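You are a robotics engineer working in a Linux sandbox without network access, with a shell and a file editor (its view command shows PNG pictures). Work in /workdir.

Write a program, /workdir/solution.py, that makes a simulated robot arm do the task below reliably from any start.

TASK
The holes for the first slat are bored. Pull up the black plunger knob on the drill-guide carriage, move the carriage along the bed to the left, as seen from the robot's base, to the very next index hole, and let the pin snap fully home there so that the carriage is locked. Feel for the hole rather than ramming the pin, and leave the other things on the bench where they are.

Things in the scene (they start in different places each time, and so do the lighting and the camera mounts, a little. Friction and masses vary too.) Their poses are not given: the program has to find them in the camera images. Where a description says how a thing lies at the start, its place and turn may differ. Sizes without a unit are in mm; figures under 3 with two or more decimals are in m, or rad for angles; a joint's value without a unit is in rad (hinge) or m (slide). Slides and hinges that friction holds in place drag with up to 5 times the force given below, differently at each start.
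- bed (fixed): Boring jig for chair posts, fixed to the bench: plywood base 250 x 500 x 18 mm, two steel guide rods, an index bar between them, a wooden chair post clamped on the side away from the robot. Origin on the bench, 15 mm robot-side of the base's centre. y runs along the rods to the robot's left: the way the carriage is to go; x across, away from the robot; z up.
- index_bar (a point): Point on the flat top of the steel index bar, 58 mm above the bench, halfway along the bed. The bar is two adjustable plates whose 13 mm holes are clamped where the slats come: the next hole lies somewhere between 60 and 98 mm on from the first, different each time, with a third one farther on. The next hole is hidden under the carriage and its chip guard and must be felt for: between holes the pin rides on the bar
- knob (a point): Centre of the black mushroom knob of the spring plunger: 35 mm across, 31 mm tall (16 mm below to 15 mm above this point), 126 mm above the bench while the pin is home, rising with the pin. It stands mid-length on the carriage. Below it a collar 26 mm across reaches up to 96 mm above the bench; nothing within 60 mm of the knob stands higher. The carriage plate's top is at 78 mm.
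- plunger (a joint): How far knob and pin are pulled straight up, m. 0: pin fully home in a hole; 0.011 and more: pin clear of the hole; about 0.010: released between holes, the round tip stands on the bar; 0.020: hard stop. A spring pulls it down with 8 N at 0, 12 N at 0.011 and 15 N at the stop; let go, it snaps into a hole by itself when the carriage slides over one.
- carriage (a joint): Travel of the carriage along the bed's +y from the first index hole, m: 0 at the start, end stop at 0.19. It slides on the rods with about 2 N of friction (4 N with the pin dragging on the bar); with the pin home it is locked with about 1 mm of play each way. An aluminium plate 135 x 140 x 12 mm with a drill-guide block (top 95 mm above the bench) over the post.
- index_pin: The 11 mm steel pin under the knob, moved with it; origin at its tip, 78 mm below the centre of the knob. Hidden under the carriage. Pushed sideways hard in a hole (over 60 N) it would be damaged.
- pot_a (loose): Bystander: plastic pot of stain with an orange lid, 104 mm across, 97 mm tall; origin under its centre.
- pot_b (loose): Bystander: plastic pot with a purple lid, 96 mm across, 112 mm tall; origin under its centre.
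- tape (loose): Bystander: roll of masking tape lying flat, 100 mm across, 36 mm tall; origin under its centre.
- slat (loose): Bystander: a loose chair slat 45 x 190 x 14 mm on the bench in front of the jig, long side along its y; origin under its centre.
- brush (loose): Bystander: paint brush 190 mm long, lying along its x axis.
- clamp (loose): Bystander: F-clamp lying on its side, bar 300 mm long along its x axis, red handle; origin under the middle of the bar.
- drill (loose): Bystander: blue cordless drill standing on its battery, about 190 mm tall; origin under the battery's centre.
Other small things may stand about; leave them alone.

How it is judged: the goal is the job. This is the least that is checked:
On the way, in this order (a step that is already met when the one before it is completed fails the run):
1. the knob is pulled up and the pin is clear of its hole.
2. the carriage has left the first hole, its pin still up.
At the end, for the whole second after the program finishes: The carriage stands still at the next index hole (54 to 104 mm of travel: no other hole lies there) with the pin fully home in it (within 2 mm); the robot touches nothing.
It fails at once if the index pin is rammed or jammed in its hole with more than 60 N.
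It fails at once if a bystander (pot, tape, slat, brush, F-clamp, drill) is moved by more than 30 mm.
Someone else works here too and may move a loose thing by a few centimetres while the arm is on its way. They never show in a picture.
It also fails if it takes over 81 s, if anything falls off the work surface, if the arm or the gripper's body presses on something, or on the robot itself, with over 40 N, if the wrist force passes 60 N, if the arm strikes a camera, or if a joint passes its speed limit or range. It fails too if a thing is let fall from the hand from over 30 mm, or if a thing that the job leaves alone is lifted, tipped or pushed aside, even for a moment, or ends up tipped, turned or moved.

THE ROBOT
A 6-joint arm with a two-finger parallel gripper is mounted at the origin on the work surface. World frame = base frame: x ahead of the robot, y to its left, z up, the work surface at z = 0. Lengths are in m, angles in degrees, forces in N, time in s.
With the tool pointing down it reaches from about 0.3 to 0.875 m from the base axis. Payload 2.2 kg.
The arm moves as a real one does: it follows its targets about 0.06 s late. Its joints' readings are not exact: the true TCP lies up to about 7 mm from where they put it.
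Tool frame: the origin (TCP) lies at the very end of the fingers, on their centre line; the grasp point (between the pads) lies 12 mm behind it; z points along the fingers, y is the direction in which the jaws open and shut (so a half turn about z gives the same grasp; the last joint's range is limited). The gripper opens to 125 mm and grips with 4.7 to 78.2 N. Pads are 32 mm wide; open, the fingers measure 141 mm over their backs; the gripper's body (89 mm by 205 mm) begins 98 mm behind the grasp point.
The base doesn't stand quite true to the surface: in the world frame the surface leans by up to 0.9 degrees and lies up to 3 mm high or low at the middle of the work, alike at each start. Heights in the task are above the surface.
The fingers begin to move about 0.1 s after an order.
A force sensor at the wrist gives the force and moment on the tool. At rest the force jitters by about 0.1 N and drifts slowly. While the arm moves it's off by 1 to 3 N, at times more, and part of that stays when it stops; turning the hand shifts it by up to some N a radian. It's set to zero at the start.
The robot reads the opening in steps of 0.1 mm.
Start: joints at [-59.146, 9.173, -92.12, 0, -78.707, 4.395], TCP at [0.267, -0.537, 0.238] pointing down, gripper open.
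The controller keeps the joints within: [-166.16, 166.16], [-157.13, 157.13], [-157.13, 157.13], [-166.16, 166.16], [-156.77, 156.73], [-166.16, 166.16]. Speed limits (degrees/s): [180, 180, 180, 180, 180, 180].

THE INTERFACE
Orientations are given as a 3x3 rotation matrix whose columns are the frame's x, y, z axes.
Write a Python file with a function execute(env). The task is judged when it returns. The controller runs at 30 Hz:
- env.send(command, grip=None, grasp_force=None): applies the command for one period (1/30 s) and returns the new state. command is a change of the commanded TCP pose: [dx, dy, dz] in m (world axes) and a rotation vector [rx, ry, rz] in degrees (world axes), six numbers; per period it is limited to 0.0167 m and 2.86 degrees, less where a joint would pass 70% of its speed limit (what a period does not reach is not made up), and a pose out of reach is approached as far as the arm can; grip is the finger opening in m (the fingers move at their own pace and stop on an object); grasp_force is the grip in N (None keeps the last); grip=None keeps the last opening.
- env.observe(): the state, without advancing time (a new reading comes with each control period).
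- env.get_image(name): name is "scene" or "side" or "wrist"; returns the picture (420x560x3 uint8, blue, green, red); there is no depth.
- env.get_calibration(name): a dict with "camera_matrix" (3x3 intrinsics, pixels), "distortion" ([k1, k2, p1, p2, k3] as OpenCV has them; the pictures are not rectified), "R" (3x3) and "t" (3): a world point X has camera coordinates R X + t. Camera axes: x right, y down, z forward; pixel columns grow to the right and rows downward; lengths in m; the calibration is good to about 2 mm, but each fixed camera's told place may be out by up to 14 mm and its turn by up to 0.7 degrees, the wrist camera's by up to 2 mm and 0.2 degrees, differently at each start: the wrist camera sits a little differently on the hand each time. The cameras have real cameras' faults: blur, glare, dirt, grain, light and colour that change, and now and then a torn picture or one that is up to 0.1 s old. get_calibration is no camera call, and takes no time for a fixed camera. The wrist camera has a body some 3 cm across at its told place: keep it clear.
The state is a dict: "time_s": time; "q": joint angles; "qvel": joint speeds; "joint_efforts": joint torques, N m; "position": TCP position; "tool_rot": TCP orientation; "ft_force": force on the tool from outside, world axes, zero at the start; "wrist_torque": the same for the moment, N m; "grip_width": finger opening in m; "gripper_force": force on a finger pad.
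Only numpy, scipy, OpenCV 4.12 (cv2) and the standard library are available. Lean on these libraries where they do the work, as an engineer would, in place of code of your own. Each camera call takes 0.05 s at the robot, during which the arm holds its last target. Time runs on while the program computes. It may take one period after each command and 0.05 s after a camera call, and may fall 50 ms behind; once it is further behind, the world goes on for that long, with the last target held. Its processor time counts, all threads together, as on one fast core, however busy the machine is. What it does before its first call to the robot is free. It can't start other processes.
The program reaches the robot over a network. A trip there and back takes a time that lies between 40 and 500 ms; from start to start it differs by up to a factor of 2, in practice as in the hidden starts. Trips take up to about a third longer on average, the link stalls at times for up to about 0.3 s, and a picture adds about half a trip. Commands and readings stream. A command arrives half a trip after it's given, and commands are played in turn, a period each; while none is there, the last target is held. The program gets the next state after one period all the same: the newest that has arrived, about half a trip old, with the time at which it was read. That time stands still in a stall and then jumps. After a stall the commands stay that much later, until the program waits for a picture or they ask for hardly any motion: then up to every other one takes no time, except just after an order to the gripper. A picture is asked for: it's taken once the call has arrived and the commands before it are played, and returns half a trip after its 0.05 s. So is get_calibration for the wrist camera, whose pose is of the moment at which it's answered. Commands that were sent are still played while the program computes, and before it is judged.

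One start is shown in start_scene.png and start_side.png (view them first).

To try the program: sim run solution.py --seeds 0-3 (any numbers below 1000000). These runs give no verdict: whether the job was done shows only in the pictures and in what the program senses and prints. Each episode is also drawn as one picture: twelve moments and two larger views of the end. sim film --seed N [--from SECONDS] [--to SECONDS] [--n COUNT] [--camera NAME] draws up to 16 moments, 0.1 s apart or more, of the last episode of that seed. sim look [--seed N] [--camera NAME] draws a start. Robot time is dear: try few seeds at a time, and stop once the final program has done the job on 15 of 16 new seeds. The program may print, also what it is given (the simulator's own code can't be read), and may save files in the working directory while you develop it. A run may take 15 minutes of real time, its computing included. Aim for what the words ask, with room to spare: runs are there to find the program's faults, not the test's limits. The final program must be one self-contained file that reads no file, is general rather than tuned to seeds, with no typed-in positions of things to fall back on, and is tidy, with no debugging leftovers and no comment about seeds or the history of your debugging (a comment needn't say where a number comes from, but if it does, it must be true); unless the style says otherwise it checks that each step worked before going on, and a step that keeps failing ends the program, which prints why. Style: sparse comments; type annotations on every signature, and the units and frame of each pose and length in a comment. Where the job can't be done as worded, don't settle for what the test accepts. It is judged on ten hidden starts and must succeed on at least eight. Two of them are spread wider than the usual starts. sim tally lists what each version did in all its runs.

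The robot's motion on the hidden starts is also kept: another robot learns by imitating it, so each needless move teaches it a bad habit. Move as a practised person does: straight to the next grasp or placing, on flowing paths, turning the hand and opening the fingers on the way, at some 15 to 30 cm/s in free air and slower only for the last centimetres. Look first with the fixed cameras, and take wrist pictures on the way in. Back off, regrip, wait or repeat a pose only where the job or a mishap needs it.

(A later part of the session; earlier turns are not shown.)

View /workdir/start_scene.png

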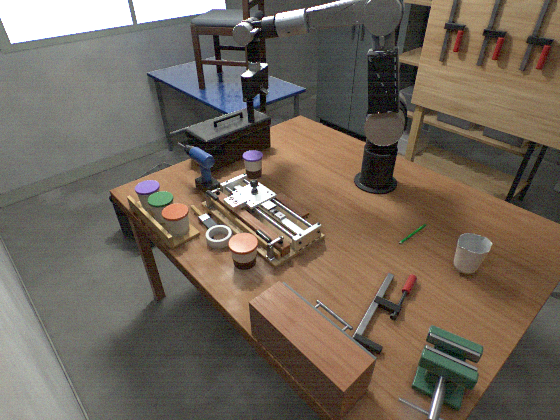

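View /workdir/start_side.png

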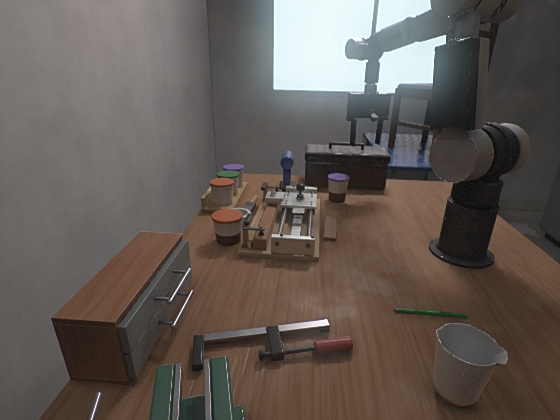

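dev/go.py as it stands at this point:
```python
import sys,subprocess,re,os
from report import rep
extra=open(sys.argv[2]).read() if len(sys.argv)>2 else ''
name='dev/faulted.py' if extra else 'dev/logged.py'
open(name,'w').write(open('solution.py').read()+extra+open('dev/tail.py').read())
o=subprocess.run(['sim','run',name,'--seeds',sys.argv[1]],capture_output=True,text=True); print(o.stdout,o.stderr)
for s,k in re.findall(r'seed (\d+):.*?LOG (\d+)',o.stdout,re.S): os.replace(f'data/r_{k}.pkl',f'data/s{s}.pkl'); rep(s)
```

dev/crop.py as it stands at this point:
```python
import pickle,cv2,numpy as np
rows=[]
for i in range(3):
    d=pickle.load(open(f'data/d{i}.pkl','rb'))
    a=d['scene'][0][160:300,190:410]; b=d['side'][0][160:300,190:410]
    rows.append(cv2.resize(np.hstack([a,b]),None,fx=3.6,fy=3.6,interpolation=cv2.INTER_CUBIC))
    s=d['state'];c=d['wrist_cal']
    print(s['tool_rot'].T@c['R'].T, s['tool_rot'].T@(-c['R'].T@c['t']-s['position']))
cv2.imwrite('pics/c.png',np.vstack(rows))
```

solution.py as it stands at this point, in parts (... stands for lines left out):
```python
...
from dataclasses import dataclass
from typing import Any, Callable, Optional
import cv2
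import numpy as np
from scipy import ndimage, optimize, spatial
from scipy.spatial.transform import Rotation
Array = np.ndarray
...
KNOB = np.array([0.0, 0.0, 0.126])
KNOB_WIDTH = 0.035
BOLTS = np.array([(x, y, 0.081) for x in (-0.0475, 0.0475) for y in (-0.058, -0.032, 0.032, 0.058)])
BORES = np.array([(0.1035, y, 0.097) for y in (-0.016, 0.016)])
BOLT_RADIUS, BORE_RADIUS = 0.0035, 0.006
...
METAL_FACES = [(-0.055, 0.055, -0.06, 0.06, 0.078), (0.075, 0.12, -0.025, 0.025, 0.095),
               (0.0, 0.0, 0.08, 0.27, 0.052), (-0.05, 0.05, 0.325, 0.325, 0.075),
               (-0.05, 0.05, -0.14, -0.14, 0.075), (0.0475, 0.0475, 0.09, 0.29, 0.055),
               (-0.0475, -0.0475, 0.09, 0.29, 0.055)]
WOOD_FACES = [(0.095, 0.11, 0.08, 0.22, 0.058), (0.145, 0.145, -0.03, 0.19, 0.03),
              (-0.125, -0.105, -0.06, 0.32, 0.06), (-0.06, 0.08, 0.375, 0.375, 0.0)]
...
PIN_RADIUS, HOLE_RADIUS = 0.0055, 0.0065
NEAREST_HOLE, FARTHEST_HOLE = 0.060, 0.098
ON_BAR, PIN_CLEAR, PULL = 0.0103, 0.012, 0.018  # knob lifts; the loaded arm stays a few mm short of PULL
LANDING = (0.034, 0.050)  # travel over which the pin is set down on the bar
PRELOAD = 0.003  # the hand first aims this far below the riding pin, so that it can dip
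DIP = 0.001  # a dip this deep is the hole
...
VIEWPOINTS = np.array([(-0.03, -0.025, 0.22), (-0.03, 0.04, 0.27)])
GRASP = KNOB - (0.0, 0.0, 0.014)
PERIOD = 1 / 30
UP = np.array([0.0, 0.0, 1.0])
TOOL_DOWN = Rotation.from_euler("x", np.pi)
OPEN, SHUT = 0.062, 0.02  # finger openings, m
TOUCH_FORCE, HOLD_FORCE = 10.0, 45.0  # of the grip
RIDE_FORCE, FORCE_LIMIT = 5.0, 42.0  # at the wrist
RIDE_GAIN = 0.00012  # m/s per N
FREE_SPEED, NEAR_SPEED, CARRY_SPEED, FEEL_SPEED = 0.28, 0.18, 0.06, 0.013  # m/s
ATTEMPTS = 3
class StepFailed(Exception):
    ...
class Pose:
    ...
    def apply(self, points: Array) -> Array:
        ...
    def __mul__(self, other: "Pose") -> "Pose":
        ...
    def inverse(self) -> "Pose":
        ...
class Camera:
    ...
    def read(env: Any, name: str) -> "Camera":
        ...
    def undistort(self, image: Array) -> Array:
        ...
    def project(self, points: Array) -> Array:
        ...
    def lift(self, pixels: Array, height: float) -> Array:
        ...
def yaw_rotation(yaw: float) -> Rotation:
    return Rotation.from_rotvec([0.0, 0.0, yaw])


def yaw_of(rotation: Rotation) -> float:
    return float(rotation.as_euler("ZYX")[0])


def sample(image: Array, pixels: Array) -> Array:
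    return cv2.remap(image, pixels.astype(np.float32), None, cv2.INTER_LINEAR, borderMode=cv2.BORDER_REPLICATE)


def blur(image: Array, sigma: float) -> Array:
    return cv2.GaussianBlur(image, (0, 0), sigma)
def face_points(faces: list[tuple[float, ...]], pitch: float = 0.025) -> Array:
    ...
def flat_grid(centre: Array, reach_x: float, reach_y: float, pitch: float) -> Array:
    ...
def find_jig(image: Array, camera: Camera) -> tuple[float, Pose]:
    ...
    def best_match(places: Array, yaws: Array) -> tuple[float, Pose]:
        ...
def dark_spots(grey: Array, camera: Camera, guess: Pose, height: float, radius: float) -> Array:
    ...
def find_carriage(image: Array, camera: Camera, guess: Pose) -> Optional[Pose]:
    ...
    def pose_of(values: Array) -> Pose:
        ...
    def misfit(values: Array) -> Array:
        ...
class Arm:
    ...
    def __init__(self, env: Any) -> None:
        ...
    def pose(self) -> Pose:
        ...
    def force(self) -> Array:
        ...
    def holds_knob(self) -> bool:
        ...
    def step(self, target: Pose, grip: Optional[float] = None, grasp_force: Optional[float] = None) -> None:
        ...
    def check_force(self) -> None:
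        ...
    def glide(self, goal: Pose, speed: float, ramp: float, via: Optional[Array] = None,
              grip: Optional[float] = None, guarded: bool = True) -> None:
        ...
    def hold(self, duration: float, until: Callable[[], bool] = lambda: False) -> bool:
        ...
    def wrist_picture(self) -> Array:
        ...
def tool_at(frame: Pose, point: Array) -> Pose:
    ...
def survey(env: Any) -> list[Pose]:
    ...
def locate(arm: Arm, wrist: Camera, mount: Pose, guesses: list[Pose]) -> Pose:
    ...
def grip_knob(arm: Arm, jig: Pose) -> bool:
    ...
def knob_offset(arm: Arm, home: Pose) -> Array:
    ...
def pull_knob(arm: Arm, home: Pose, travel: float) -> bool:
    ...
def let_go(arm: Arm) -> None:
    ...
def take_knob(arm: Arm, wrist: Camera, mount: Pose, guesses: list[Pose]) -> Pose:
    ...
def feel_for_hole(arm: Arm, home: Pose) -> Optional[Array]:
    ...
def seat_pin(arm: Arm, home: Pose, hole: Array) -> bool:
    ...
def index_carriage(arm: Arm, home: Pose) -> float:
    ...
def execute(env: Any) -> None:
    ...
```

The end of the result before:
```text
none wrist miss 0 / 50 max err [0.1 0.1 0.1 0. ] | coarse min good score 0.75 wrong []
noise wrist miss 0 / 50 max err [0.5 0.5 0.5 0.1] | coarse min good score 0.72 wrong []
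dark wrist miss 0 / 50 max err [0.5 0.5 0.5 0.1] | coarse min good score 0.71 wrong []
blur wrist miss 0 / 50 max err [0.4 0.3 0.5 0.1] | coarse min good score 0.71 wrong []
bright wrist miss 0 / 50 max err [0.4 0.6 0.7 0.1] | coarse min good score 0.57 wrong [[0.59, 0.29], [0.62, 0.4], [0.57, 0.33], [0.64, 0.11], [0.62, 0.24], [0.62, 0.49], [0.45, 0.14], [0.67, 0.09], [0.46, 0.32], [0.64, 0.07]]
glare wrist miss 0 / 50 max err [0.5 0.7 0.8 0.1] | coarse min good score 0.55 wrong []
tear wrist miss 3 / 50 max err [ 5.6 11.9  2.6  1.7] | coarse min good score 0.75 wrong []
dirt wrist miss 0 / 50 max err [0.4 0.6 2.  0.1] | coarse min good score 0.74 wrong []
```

```bash
cd /workdir; cat > dev/f1.py <<'E'

_fc=find_carriage
def find_carriage(*a):
    return _fc(*a)*Pose(np.array([.003,.010,0.002]),yaw_rotation(.02))
E
cat > dev/f2.py <<'E'

_fc=find_carriage; _n=[0]
def find_carriage(*a):
    _n[0]+=1
    if _n[0]<=2: return None
    return _fc(*a)*Pose(np.array([-.045 if _n[0]==3 else 0,0,0]),yaw_rotation(0))
E
python3 dev/go.py 40 dev/f1.py; python3 dev/go.py 41 dev/f2.py; sed -n '1,48p;195,400p' solution.py
```

```text
seed 40: ran (14.67 s, 0.25 s of it while the program computed)
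  peaks (forces smoothed over 0.04 s; joint_speed as a share of its limit): {'wrist_N': 24.43, 'joint_speed': 0.19}
  printed:
    The carriage is locked in the next hole, 65 mm on.
    LOG 91445028
seed 40 drawn, picture: /workdir/pics/film_18_40.png
1 run
 
== seed 40 jig [(0.95, [539.0, 4.0], -30), (0.89, [527.0, -20.0], -30)] fine [([536.3, -6.7, -4.3], -26.2)]
  hole [array([ 0.0, 64.4, -0.4])]
  locate         n= 78 t=4.01 end [-32.7 -55.9 118.8] Fmin [-0.7 -2.2 -0.8] Fmax [ 1.0  1.2  1.4] w 62.0
  wrist_picture  n=  3 t=4.12 end [-33.8 -33.5 118.1] Fmin [-0.6  0.9 -1.1] Fmax [-0.2  1.5 -0.3] w 62.0
  grip_knob      n= 51 t=6.32 end [ 0.0  0.0  0.0] Fmin [ -1.3 -22.2  -2.9] Fmax [ 2.8  0.7  5.2] w 37.8
  pull_knob      n= 26 t=7.17 end [ 0.1 -1.5 13.4] Fmin [  2.0 -23.7 -16.3] Fmax [ 7.7 -4.2  5.8] w 33.4
  feel_for_hole  n= 81 t=9.88 end [  2.4  61.4   8.6] Fmin [  0.6 -13.6 -14.9] Fmax [ 9.5 -3.1 16.3] w 33.4
  seat_pin       n= 19 t=10.52 end [  2.5  65.0   0.1] Fmin [  6.7  -9.1 -11.1] Fmax [ 9.6 -1.2 -7.5] w 33.4
  let_go         n= 40 t=11.85 end [  0.4  64.7  40.2] Fmin [-1.2 -1.9 -7.6] Fmax [ 5.0  0.5  2.3] w 62.0
seed 41: stopped at 6.98 s: the program stopped with an error, or used up its computing time (6.98 s, 0.31 s of it while the program computed)
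  peaks (forces smoothed over 0.04 s; joint_speed as a share of its limit): {'wrist_N': 1.81, 'joint_speed': 0.17}
  printed:
    Traceback (most recent call last):
      File "/workdir/dev/faulted.py", line 446, in execute
        try: _execute(_Env(env))
             ~~~~~~~~^^^^^^^^^^^
      File "/workdir/dev/faulted.py", line 409, in execute
        home = take_knob(arm, wrist, arm.pose.inverse() * wrist.pose, guesses)
      File "/workdir/dev/faulted.py", line 442, in g
        r=f(*a); _L['calls'].append((n,_plain(a),_plain(r))); return r
      File "/workdir/dev/faulted.py", line 340, in take_knob
        jig = locate(arm, wrist, mount, guesses)
      File "/workdir/dev/faulted.py", line 304, in locate
        jig = find_carriage(image, Camera(wrist.matrix, wrist.distortion, arm.pose * mount), guess)
      File "/workdir/dev/faulted.py", line 442, in g
        r=f(*a); _L['calls'].append((n,_plain(a),_plain(r))); return r
      File "/workdir/dev/faulted.py", line 419, in find_carriage
        _n[0]+=1
    TypeError: can only concatenate str (not "int") to str
    LOG 78499155
seed 41 drawn, picture: /workdir/pics/film_19_41.png
1 run
 
== seed 41 jig [(1.03, [527.0, -124.0], 21), (0.98, [535.0, -164.0], 19)] fine []
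"""Index the drill-guide carriage: pull the plunger, slide to the next hole, let the pin go home.

Lengths are in m, forces in N, times in s and angles in rad unless noted.
World frame: the robot's base. Jig frame: origin on the bench under the knob at the start,
y along the rods the way the carriage goes, x away from the robot, z up.
"""
from dataclasses import dataclass
from typing import Any, Callable, Optional

import cv2
import numpy as np
from scipy import ndimage, optimize, spatial
from scipy.spatial.transform import Rotation

Array = np.ndarray

# Jig geometry: m, jig frame.
KNOB = np.array([0.0, 0.0, 0.126])
KNOB_WIDTH = 0.035
BOLTS = np.array([(x, y, 0.081) for x in (-0.0475, 0.0475) for y in (-0.058, -0.032, 0.032, 0.058)])
BORES = np.array([(0.1035, y, 0.097) for y in (-0.016, 0.016)])
BOLT_RADIUS, BORE_RADIUS = 0.0035, 0.006
# Visible faces as (x from, x to, y from, y to, z).
METAL_FACES = [(-0.055, 0.055, -0.06, 0.06, 0.078), (0.075, 0.12, -0.025, 0.025, 0.095),
               (0.0, 0.0, 0.08, 0.27, 0.052), (-0.05, 0.05, 0.325, 0.325, 0.075),
               (-0.05, 0.05, -0.14, -0.14, 0.075), (0.0475, 0.0475, 0.09, 0.29, 0.055),
               (-0.0475, -0.0475, 0.09, 0.29, 0.055)]
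WOOD_FACES = [(0.095, 0.11, 0.08, 0.22, 0.058), (0.145, 0.145, -0.03, 0.19, 0.03),
              (-0.125, -0.105, -0.06, 0.32, 0.06), (-0.06, 0.08, 0.375, 0.375, 0.0)]

# Indexing: m, jig axes, from where the knob is first gripped.
PIN_RADIUS, HOLE_RADIUS = 0.0055, 0.0065
NEAREST_HOLE, FARTHEST_HOLE = 0.060, 0.098
ON_BAR, PIN_CLEAR, PULL = 0.0103, 0.012, 0.018  # knob lifts; the loaded arm stays a few mm short of PULL
LANDING = (0.034, 0.050)  # travel over which the pin is set down on the bar
PRELOAD = 0.003  # the hand first aims this far below the riding pin, so that it can dip
DIP = 0.001  # a dip this deep is the hole

# Tool positions: m, jig frame.
VIEWPOINTS = np.array([(-0.03, -0.025, 0.22), (-0.03, 0.04, 0.27)])
GRASP = KNOB - (0.0, 0.0, 0.014)

PERIOD = 1 / 30
UP = np.array([0.0, 0.0, 1.0])
TOOL_DOWN = Rotation.from_euler("x", np.pi)
OPEN, SHUT = 0.062, 0.02  # finger openings, m
TOUCH_FORCE, HOLD_FORCE = 10.0, 45.0  # of the grip
RIDE_FORCE, FORCE_LIMIT = 5.0, 42.0  # at the wrist
    matched = np.flatnonzero(np.isfinite(gaps[best]))

    def pose_of(values: Array) -> Pose:
        return Pose(values[:3], Rotation.from_euler("ZYX", values[3:]))

    def misfit(values: Array) -> Array:
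        """Pixel errors, then a weak pull toward a level jig."""
        errors = camera.project(pose_of(values).apply(model[matched])) - pixels[nearest[best][matched]]
        return np.r_[errors.ravel(), 20 * values[4:]]

    while len(matched) >= 6:
        fit = optimize.least_squares(misfit, np.r_[origins[best], yaws[best[0]], 0, 0], method="lm")
        errors = np.linalg.norm(fit.fun[:-2].reshape(-1, 2), axis=1)
        if errors.max() < 1.0:
            return pose_of(fit.x) if abs(fit.x[2]) < 0.02 else None
        matched = np.delete(matched, errors.argmax())
    return None


class Arm:
    """Streams targets to the robot and keeps its newest state."""

    def __init__(self, env: Any) -> None:
        self.env = env
        self.state = env.observe()
        self.target = self.pose  # m, world frame
        self.force_zero = np.zeros(3)

    @property
    def pose(self) -> Pose:
        """The measured TCP: m, world frame."""
        return Pose(np.array(self.state["position"]), Rotation.from_matrix(self.state["tool_rot"]))

    @property
    def force(self) -> Array:
        return self.state["ft_force"] - self.force_zero

    def holds_knob(self) -> bool:
        return abs(self.state["grip_width"] - KNOB_WIDTH) < 0.006 and self.state["gripper_force"] > TOUCH_FORCE / 2

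    def step(self, target: Pose, grip: Optional[float] = None, grasp_force: Optional[float] = None) -> None:
        """One period toward the target (m, world frame); grip is an opening in m."""
        turn = (target.rotation * self.target.rotation.inv()).as_rotvec(degrees=True)
        self.state = self.env.send(np.r_[target.position - self.target.position, turn], grip, grasp_force)
        self.target = target

    def check_force(self) -> None:
        if np.linalg.norm(self.force) > FORCE_LIMIT:
            raise StepFailed(f"the hand met {np.linalg.norm(self.force):.0f} N of resistance")

    def glide(self, goal: Pose, speed: float, ramp: float, via: Optional[Array] = None,
              grip: Optional[float] = None, guarded: bool = True) -> None:
        """Move smoothly to the goal, bending toward via (m, world frame); ramp is the time to get up to speed."""
        start = self.target
        via = (start.position + goal.position) / 2 if via is None else via
        length = np.linalg.norm(goal.position - start.position)
        turn = (goal.rotation * start.rotation.inv()).as_rotvec()
        periods = int(max(length / speed, np.linalg.norm(turn) / 1.2) / PERIOD) + 1
        pace = np.convolve(np.ones(periods), np.hanning(round(ramp / PERIOD) + 2)[1:-1])
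        for u in np.cumsum(pace) / pace.sum():
            position = (1 - u) ** 2 * start.position + 2 * u * (1 - u) * via + u ** 2 * goal.position
            self.step(Pose(position, Rotation.from_rotvec(u * turn) * start.rotation), grip)
            if guarded:
                self.check_force()

    def hold(self, duration: float, until: Callable[[], bool] = lambda: False) -> bool:
        """Keep the target for at most this long; returns whether the condition came true."""
        for _ in range(round(duration / PERIOD)):
            if until():
                break
            self.step(self.target)
        return until()

    def wrist_picture(self) -> Array:
        """Take a picture at rest in free air, which is also the moment to zero target and force."""
        self.hold(0.1)
        image = self.env.get_image("wrist")
        self.state = self.env.observe()
        self.target, self.force_zero = self.pose, np.array(self.state["ft_force"])
        return image


def tool_at(frame: Pose, point: Array) -> Pose:
    """The tool (m, world) pointing down at a point (m, given frame), jaws along the frame's y."""
    return frame * Pose(np.asarray(point, float), TOOL_DOWN)


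def survey(env: Any) -> list[Pose]:
    """Rough jig poses (m, world) from the fixed cameras, likeliest first."""
    for _ in range(ATTEMPTS):
        matches = [find_jig(env.get_image(name), Camera.read(env, name)) for name in ("scene", "side")]
        poses = [pose for score, pose in sorted(matches, key=lambda match: -match[0]) if score > 0.6]
        if len(poses) == 2:
            first, second = poses
            gap = first.inverse() * second
            if np.linalg.norm(gap.position) < 0.08 and gap.rotation.magnitude() < 0.25:
                return [first * Pose(gap.position / 2, yaw_rotation(yaw_of(gap.rotation) / 2))]
        if poses:
            return poses
    raise StepFailed("the fixed cameras do not show the jig")


def locate(arm: Arm, wrist: Camera, mount: Pose, guesses: list[Pose]) -> Pose:
    """Come in over the carriage and return the level jig frame (m, world); mount is in m, tool frame."""
    for guess in guesses:
        for viewpoint in VIEWPOINTS:
            arm.glide(tool_at(guess, viewpoint), FREE_SPEED, 0.6, grip=OPEN)
            for _ in range(2):
                image = arm.wrist_picture()
                jig = find_carriage(image, Camera(wrist.matrix, wrist.distortion, arm.pose * mount), guess)
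                if jig is not None:
                    return Pose(jig.apply(KNOB) - KNOB, yaw_rotation(yaw_of(jig.rotation)))
    raise StepFailed("the wrist camera does not show the carriage")


def grip_knob(arm: Arm, jig: Pose) -> bool:
    """Come down on the knob of the jig (m, world) and grip it, gently until the hand has centred itself."""
    arm.glide(tool_at(jig, GRASP), NEAR_SPEED, 0.45, via=jig.apply(GRASP + 0.045 * UP))
    for force in np.r_[np.full(8, TOUCH_FORCE), np.linspace(TOUCH_FORCE, HOLD_FORCE, 7)]:
        arm.step(arm.target, SHUT, force)
    return arm.hold(1.5, until=arm.holds_knob)


def knob_offset(arm: Arm, home: Pose) -> Array:
    """How far the held knob is from home (m, world): across, travel and lift in m, jig axes."""
    return home.inverse().apply(arm.pose.position)


def pull_knob(arm: Arm, home: Pose, travel: float) -> bool:
    """Pull the pin clear at this travel (m from home, a world pose); the spring must then hang on the hand."""
    arm.glide(tool_at(home, (0.0, travel, PULL)), CARRY_SPEED, 0.25)
    return arm.hold(1.5, until=lambda: knob_offset(arm, home)[2] > PIN_CLEAR and arm.force[2] < -6
                    and arm.holds_knob())


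def let_go(arm: Arm) -> None:
    arm.step(arm.target, OPEN)
    if not arm.hold(2.0, until=lambda: arm.state["grip_width"] > KNOB_WIDTH + 0.004):
        raise StepFailed("the fingers do not open")
    arm.glide(Pose(arm.target.position + 0.07 * UP, arm.target.rotation), NEAR_SPEED, 0.45, guarded=False)


def take_knob(arm: Arm, wrist: Camera, mount: Pose, guesses: list[Pose]) -> Pose:
    """Grip the knob and pull it up; returns home: the jig's axes at the TCP as it gripped (m, world)."""
    for _ in range(ATTEMPTS):
        jig = locate(arm, wrist, mount, guesses)
        if grip_knob(arm, jig):
            home = Pose(arm.pose.position, jig.rotation)
            if pull_knob(arm, home, 0.0):
                return home
            arm.glide(tool_at(home, np.zeros(3)), CARRY_SPEED, 0.25)
        let_go(arm)
        guesses = [jig]
    raise StepFailed("the knob could not be gripped and pulled up")


def feel_for_hole(arm: Arm, home: Pose) -> Optional[Array]:
    """Carry the raised pin forward, set it on the bar and slide until it dips.

    Returns where the knob will be with the pin home in that hole: m from home, jig axes.
    """
    aim = home.inverse().apply(arm.target.position)[1]  # commanded travel, m
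    bar = ON_BAR  # the knob's lift while the pin rides, m
    preload, speed = PRELOAD, 0.0
    while aim < FARTHEST_HOLE + 0.03:
        speed = min(speed + 0.25 * PERIOD, np.interp(aim, LANDING, (CARRY_SPEED, FEEL_SPEED)))
        aim += speed * PERIOD
        arm.step(tool_at(home, (0.0, aim, np.interp(aim, LANDING, (PULL, bar - preload)))))
        arm.check_force()
        if not arm.holds_knob():
            raise StepFailed("the knob slipped out of the fingers")
        _, travel, lift = knob_offset(arm, home)
        dip = min(bar - lift, PIN_RADIUS)
        if dip > DIP and travel > NEAREST_HOLE - HOLE_RADIUS - 0.002:
            past_rim = np.sqrt(dip * (2 * PIN_RADIUS - dip))  # the round tip rolls over the rim
            return np.array([0.0, travel - past_rim + HOLE_RADIUS, bar - ON_BAR])
        if travel > FARTHEST_HOLE + HOLE_RADIUS:
            break
        if arm.force[2] > -8:  # the bar carries some of the spring's load
            bar += 0.1 * (lift - bar)
        if travel > np.mean(LANDING):
            preload = np.clip(preload + RIDE_GAIN * (RIDE_FORCE - arm.force[2]) * PERIOD, 0.001, 0.007)
    return None


def seat_pin(arm: Arm, home: Pose, hole: Array) -> bool:
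    """Let the spring draw the pin into the hole (m from home, jig axes), easing it along if it hangs."""
    for ease in (0.0, 0.003, -0.003, 0.007, -0.007):
        press = 0.003 if ease else 0.0008  # m
        arm.glide(tool_at(home, hole + (0.0, ease, -press)), CARRY_SPEED, 0.2)
        if arm.hold(1.3, until=lambda: knob_offset(arm, home)[2] < hole[2] + 0.001):
            return arm.holds_knob()
    return False


def index_carriage(arm: Arm, home: Pose) -> float:
    """Lock the carriage in the next hole; returns its travel in m from home (m, world)."""
    for attempt in range(ATTEMPTS):
        if attempt:
            if not pull_knob(arm, home, knob_offset(arm, home)[1]):
                raise StepFailed("the pin could not be raised for another pass")
            arm.glide(tool_at(home, (0.0, LANDING[0], PULL)), CARRY_SPEED, 0.3)
        hole = feel_for_hole(arm, home)
        if hole is not None and seat_pin(arm, home, hole):
            return float(knob_offset(arm, home)[1])
    raise StepFailed("the pin did not go home in the next hole")
```

```bash
cd /workdir; python3 - <<'E'
s=open('solution.py').read()
def rp(a,b):
    global s
    assert s.count(a)==1,a
    s=s.replace(a,b)
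rp("""        return abs(self.state["grip_width"] - KNOB_WIDTH) < 0.006 and self.state["gripper_force"] > TOUCH_FORCE / 2
""","""        squeeze = KNOB_WIDTH - self.state["grip_width"]  # m
        return -0.001 < squeeze < 0.006 and self.state["gripper_force"] > TOUCH_FORCE / 2
""")
rp("""        aim += speed * PERIOD
""","""        aim += speed * PERIOD
        last_read = arm.state["time_s"]
""")
rp("""(PULL, bar - preload)))))
""","""(PULL, bar - preload)))))
        if arm.state["time_s"] == last_read:  # the link has stalled
            continue
""")
rp("< hole[2] + 0.001)","< hole[2] + 0.0012)")
rp("def sample(image","def sample(image")
open('solution.py','w').write(s)
E
sed -i 's/_n/_count/g' dev/f2.py; python3 dev/go.py 41 dev/f2.py
```

```text
seed 41: ran (24.7 s, 0.31 s of it while the program computed)
  peaks (forces smoothed over 0.04 s; joint_speed as a share of its limit): {'wrist_N': 16.22, 'joint_speed': 0.17}
  printed:
    The carriage is locked in the next hole, 84 mm on.
    LOG 78499155
seed 41 drawn, picture: /workdir/pics/film_20_41.png
1 run
 
== seed 41 jig [(1.03, [527.0, -124.0], 21), (0.98, [535.0, -164.0], 19)] fine [None, None, ([497.5, -132.1, -2.3], 21.7), ([539.0, -115.3, -3.1], 21.6)]
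  hole [array([ 0.0, 83.0, -0.1])]
  locate         n= 64 t=3.73 end [-91.9 -77.3 118.0] Fmin [-1.8 -1.7 -1.0] Fmax [ 0.8  0.8  1.6] w 62.0
  wrist_picture  n=  6 t=4.55 end [-50.0 -52.3 116.6] Fmin [-0.4 -0.4 -0.6] Fmax [ 0.6  0.5  0.1] w 62.0
  locate         n= 26 t=5.97 end [-48.8 -19.0 138.4] Fmin [-0.5 -2.3 -1.1] Fmax [ 0.3 -0.2  0.2] w 62.0
  wrist_picture  n=  3 t=6.08 end [-47.1   0.8 152.1] Fmin [ 0.6 -0.4  0.0] Fmax [ 0.9  0.9  0.7] w 62.0
  grip_knob      n=100 t=10.02 end [-45.6  -0.5   0.9] Fmin [-0.6 -0.8 -1.3] Fmax [ 1.3  0.4  2.9] w 20.0
  let_go         n= 43 t=11.44 end [-45.2  -0.7  36.5] Fmin [-0.9 -1.2 -1.9] Fmax [ 0.7  0.1  0.3] w 62.0
  locate         n= 23 t=12.21 end [-56.8 -10.5  85.6] Fmin [-2.5 -2.0 -1.3] Fmax [ 0.9  0.8  1.2] w 62.0
  wrist_picture  n=  3 t=12.31 end [-64.8 -15.4  94.0] Fmin [-1.8 -1.0 -1.3] Fmax [ 2.0  1.2  0.2] w 62.0
  grip_knob      n= 54 t=14.73 end [ 0.0  0.0  0.0] Fmin [-1.7 -1.3 -1.2] Fmax [ 0.9  0.0  1.8] w 34.1
  pull_knob      n= 26 t=15.59 end [  0.1   1.0  12.4] Fmin [ -0.4  -4.4 -14.0] Fmax [ 5.8 -0.7  1.7] w 33.4
  feel_for_hole  n=122 t=19.67 end [  0.7  81.0   7.9] Fmin [ -3.0  -8.5 -15.1] Fmax [ 5.5 -1.8 10.1] w 33.4
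  seat_pin       n= 21 t=20.36 end [  0.6  84.1   1.0] Fmin [  0.0 -10.9 -12.3] Fmax [ 5.7 -1.5 -3.3] w 33.4
  let_go         n= 41 t=21.73 end [  0.1  83.5  33.6] Fmin [-1.2 -1.7 -2.1] Fmax [ 1.8  0.9  8.7] w 62.0
```

```bash
cd /workdir; md5sum solution.py; awk 'length>120' solution.py; tail -18 solution.py; sim tally; sim run solution.py --seeds 1000-1007 | tee data/final_a.txt
```

```text
87b36e1b0b1f1628a8b40de013700448  solution.py
        if hole is not None and seat_pin(arm, home, hole):
            return float(knob_offset(arm, home)[1])
    raise StepFailed("the pin did not go home in the next hole")


def execute(env: Any) -> None:
    try:
        guesses = survey(env)
        wrist = Camera.read(env, "wrist")
        arm = Arm(env)
        try:
            home = take_knob(arm, wrist, arm.pose.inverse() * wrist.pose, guesses)
            travel = index_carriage(arm, home)
        finally:
            let_go(arm)
        print(f"The carriage is locked in the next hole, {travel * 1000:.0f} mm on.")
    except StepFailed as failure:
        print(f"Stopped: {failure}.")
version 1, dev/dump.py: 3 runs, on seeds 0-2; peak wrist force 0 N, highest fall 0 mm, largest shift of a thing to be left alone 0 mm
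version 2, dev/survey.py: 1 runs, on seeds 2; peak wrist force 3 N, highest fall 0 mm, largest shift of a thing to be left alone 0 mm
version 3, dev/exp.py: 1 runs, on seeds 2; peak wrist force 20 N, highest fall 0 mm, largest shift of a thing to be left alone 0 mm
version 4, dev/logged.py: 2 runs, on seeds 0-1; peak wrist force 18 N, highest fall 0 mm, largest shift of a thing to be left alone 0 mm
version 5, dev/logged.py: 6 runs, on seeds 16,19,21-22,25,27; peak wrist force 21 N, highest fall 0 mm, largest shift of a thing to be left alone 0 mm
version 6, dev/logged.py: 4 runs, on seeds 19,22,33,35; peak wrist force 22 N, highest fall 0 mm, largest shift of a thing to be left alone 0 mm
version 7, dev/faulted.py: 1 runs, on seeds 40; peak wrist force 24 N, highest fall 0 mm, largest shift of a thing to be left alone 0 mm
version 8, dev/faulted.py: 1 runs, on seeds 41; peak wrist force 2 N, highest fall 0 mm, largest shift of a thing to be left alone 0 mm
version 9, dev/faulted.py: 1 runs, on seeds 41; peak wrist force 16 N, highest fall 0 mm, largest shift of a thing to be left alone 0 mm
The program as it stands hasn't run.
seed 1000: ran (15.02 s, 0.38 s of it while the program computed)
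  peaks (forces smoothed over 0.04 s; joint_speed as a share of its limit): {'wrist_N': 17.38, 'joint_speed': 0.19}
  printed:
    The carriage is locked in the next hole, 90 mm on.
seed 1001: ran (14.47 s, 0.37 s of it while the program computed)
  peaks (forces smoothed over 0.04 s; joint_speed as a share of its limit): {'wrist_N': 18.14, 'joint_speed': 0.19}
  printed:
    The carriage is locked in the next hole, 80 mm on.
seed 1002: ran (14.66 s, 0.39 s of it while the program computed)
  peaks (forces smoothed over 0.04 s; joint_speed as a share of its limit): {'wrist_N': 17.74, 'joint_speed': 0.18}
  printed:
    The carriage is locked in the next hole, 73 mm on.
seed 1003: ran (13.55 s, 0.36 s of it while the program computed)
  peaks (forces smoothed over 0.04 s; joint_speed as a share of its limit): {'wrist_N': 18.37, 'joint_speed': 0.19}
  printed:
    The carriage is locked in the next hole, 77 mm on.
seed 1004: ran (13.33 s, 0.33 s of it while the program computed)
  peaks (forces smoothed over 0.04 s; joint_speed as a share of its limit): {'wrist_N': 17.18, 'joint_speed': 0.17}
  printed:
    The carriage is locked in the next hole, 74 mm on.
seed 1005: ran (13.54 s, 0.35 s of it while the program computed)
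  peaks (forces smoothed over 0.04 s; joint_speed as a share of its limit): {'wrist_N': 18.36, 'joint_speed': 0.21}
  printed:
    The carriage is locked in the next hole, 70 mm on.
seed 1006: ran (15.04 s, 0.3 s of it while the program computed)
  peaks (forces smoothed over 0.04 s; joint_speed as a share of its limit): {'wrist_N': 18.32, 'joint_speed': 0.18}
  printed:
    The carriage is locked in the next hole, 81 mm on.
seed 1007: ran (13.81 s, 0.34 s of it while the program computed)
  peaks (forces smoothed over 0.04 s; joint_speed as a share of its limit): {'wrist_N': 17.09, 'joint_speed': 0.2}
  printed:
    The carriage is locked in the next hole, 67 mm on.
seed 1000 drawn, picture: /workdir/pics/film_28_1000.png
seed 1001 drawn, picture: /workdir/pics/film_28_1001.png
seed 1002 drawn, picture: /workdir/pics/film_28_1002.png
seed 1003 drawn, picture: /workdir/pics/film_28_1003.png
seed 1004 drawn, picture: /workdir/pics/film_28_1004.png
seed 1005 drawn, picture: /workdir/pics/film_28_1005.png
seed 1006 drawn, picture: /workdir/pics/film_28_1006.png
seed 1007 drawn, picture: /workdir/pics/film_28_1007.png
8 run
```

```bash
cd /workdir; sim run solution.py --seeds 1008-1015 | tee data/final_b.txt | grep -v drawn; sim tally | tail -2; python3 -c "
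import cv2,glob,numpy as np
T=[]
for s in range(1000,1016):
    im=cv2.imread(glob.glob(f'pics/film_*_{s}.png')[0])[700:1020,100:520].copy(); cv2.putText(im,str(s),(5,20),0,.6,(0,255,255),2); T.append(im)
cv2.imwrite('pics/c.png',np.vstack([np.hstack(T[i:i+4]) for i in range(0,16,4)]))"; f=$(sim film --seed 1012 --from 3 --n 16 --camera side | grep -o '/workdir.*png'); cp $f pics/d.png
```

View /workdir/pics/c.png

View /workdir/pics/d.png

```text
seed 1008: ran (14.67 s, 0.4 s of it while the program computed)
  peaks (forces smoothed over 0.04 s; joint_speed as a share of its limit): {'wrist_N': 17.58, 'joint_speed': 0.19}
  printed:
    The carriage is locked in the next hole, 66 mm on.
seed 1009: ran (14.73 s, 0.35 s of it while the program computed)
  peaks (forces smoothed over 0.04 s; joint_speed as a share of its limit): {'wrist_N': 16.63, 'joint_speed': 0.17}
  printed:
    The carriage is locked in the next hole, 77 mm on.
seed 1010: ran (15.41 s, 0.35 s of it while the program computed)
  peaks (forces smoothed over 0.04 s; joint_speed as a share of its limit): {'wrist_N': 18.34, 'joint_speed': 0.2}
  printed:
    The carriage is locked in the next hole, 76 mm on.
seed 1011: ran (16.67 s, 0.36 s of it while the program computed)
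  peaks (forces smoothed over 0.04 s; joint_speed as a share of its limit): {'wrist_N': 19.45, 'joint_speed': 0.19}
  printed:
    The carriage is locked in the next hole, 89 mm on.
seed 1012: ran (13.22 s, 0.33 s of it while the program computed)
  peaks (forces smoothed over 0.04 s; joint_speed as a share of its limit): {'wrist_N': 19.04, 'joint_speed': 0.22}
  printed:
    The carriage is locked in the next hole, 71 mm on.
seed 1013: ran (15.12 s, 0.33 s of it while the program computed)
  peaks (forces smoothed over 0.04 s; joint_speed as a share of its limit): {'wrist_N': 16.72, 'joint_speed': 0.18}
  printed:
    The carriage is locked in the next hole, 85 mm on.
seed 1014: ran (16.23 s, 0.37 s of it while the program computed)
  peaks (forces smoothed over 0.04 s; joint_speed as a share of its limit): {'wrist_N': 20.03, 'joint_speed': 0.18}
  printed:
    The carriage is locked in the next hole, 87 mm on.
seed 1015: ran (15.27 s, 0.33 s of it while the program computed)
  peaks (forces smoothed over 0.04 s; joint_speed as a share of its limit): {'wrist_N': 19.96, 'joint_speed': 0.19}
  printed:
    The carriage is locked in the next hole, 90 mm on.
8 run
version 9, dev/faulted.py: 1 runs, on seeds 41; peak wrist force 16 N, highest fall 0 mm, largest shift of a thing to be left alone 0 mm
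version 10, solution.py as it stands: 16 runs, on seeds 1000-1015; peak wrist force 20 N, highest fall 0 mm, largest shift of a thing to be left alone 0 mm
```

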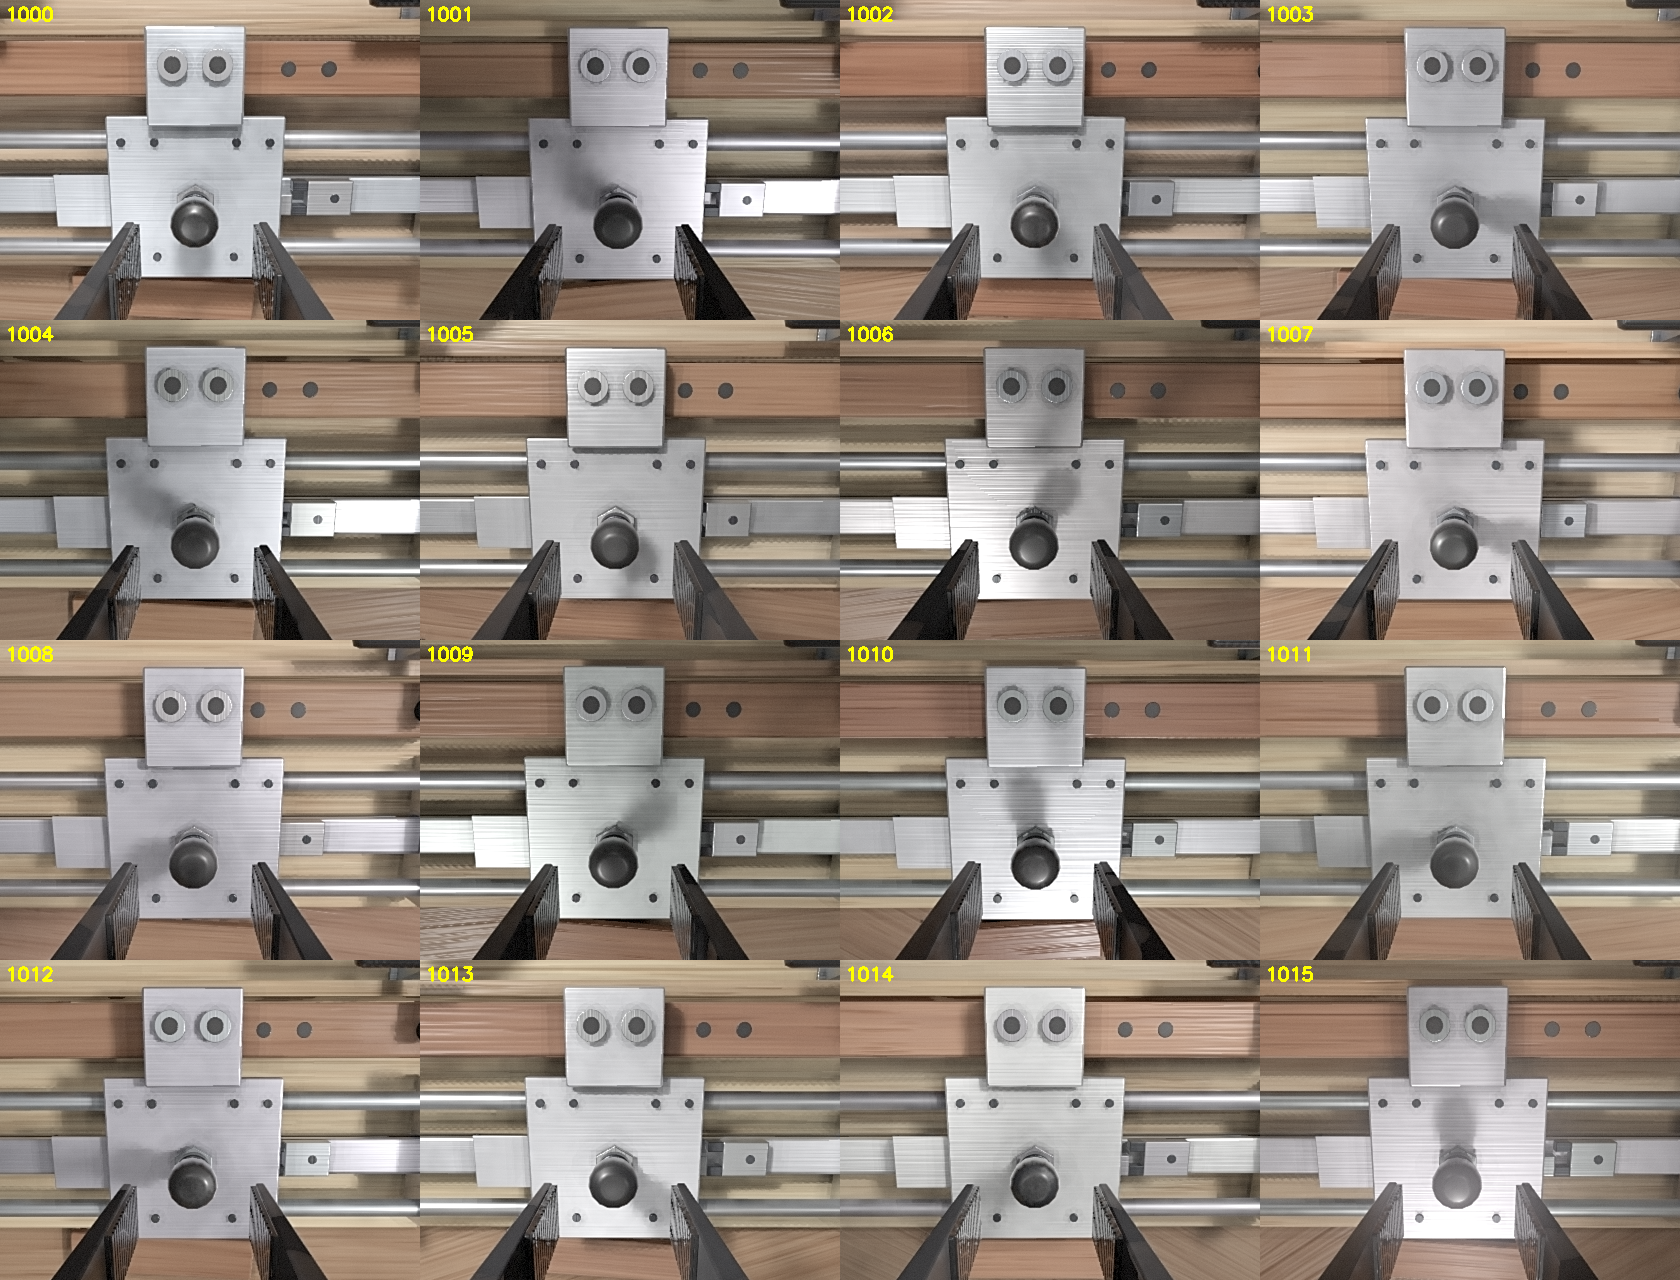

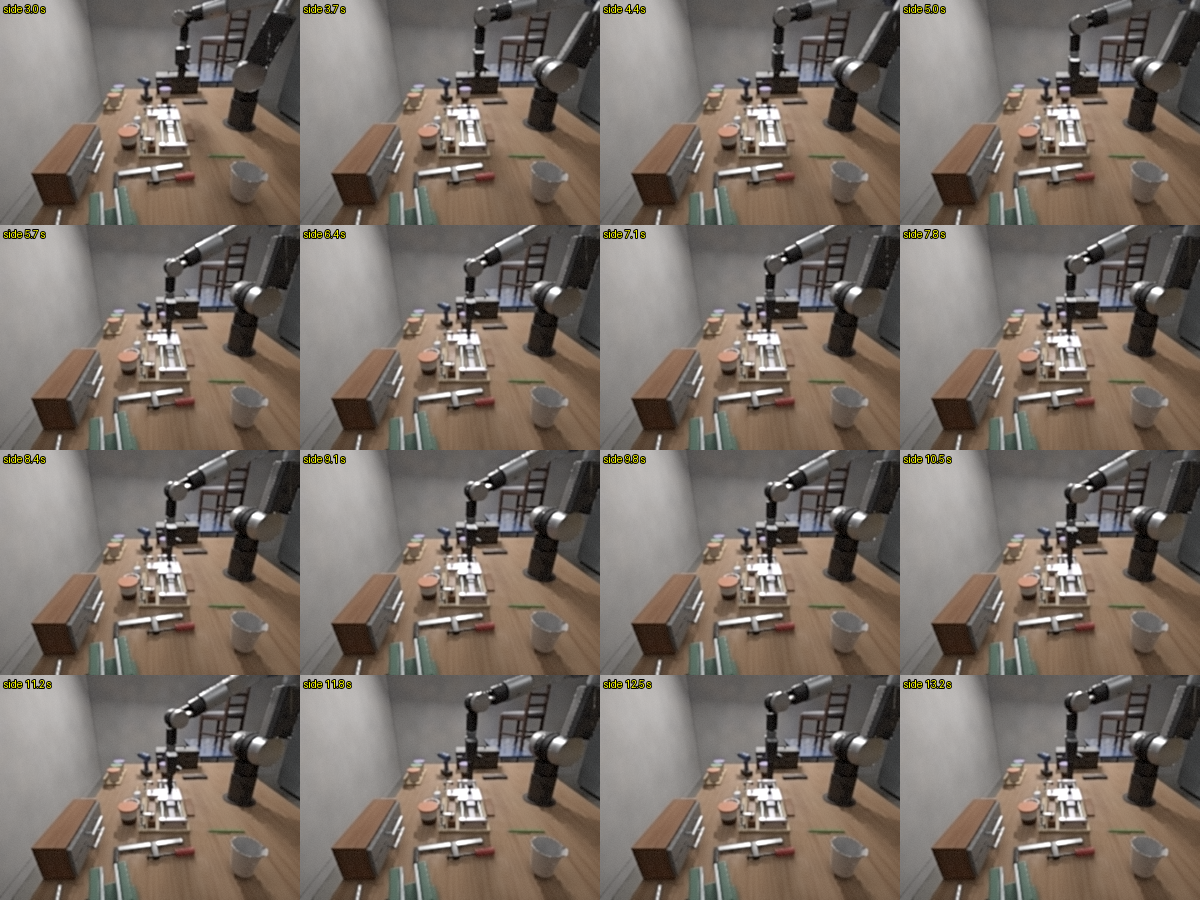

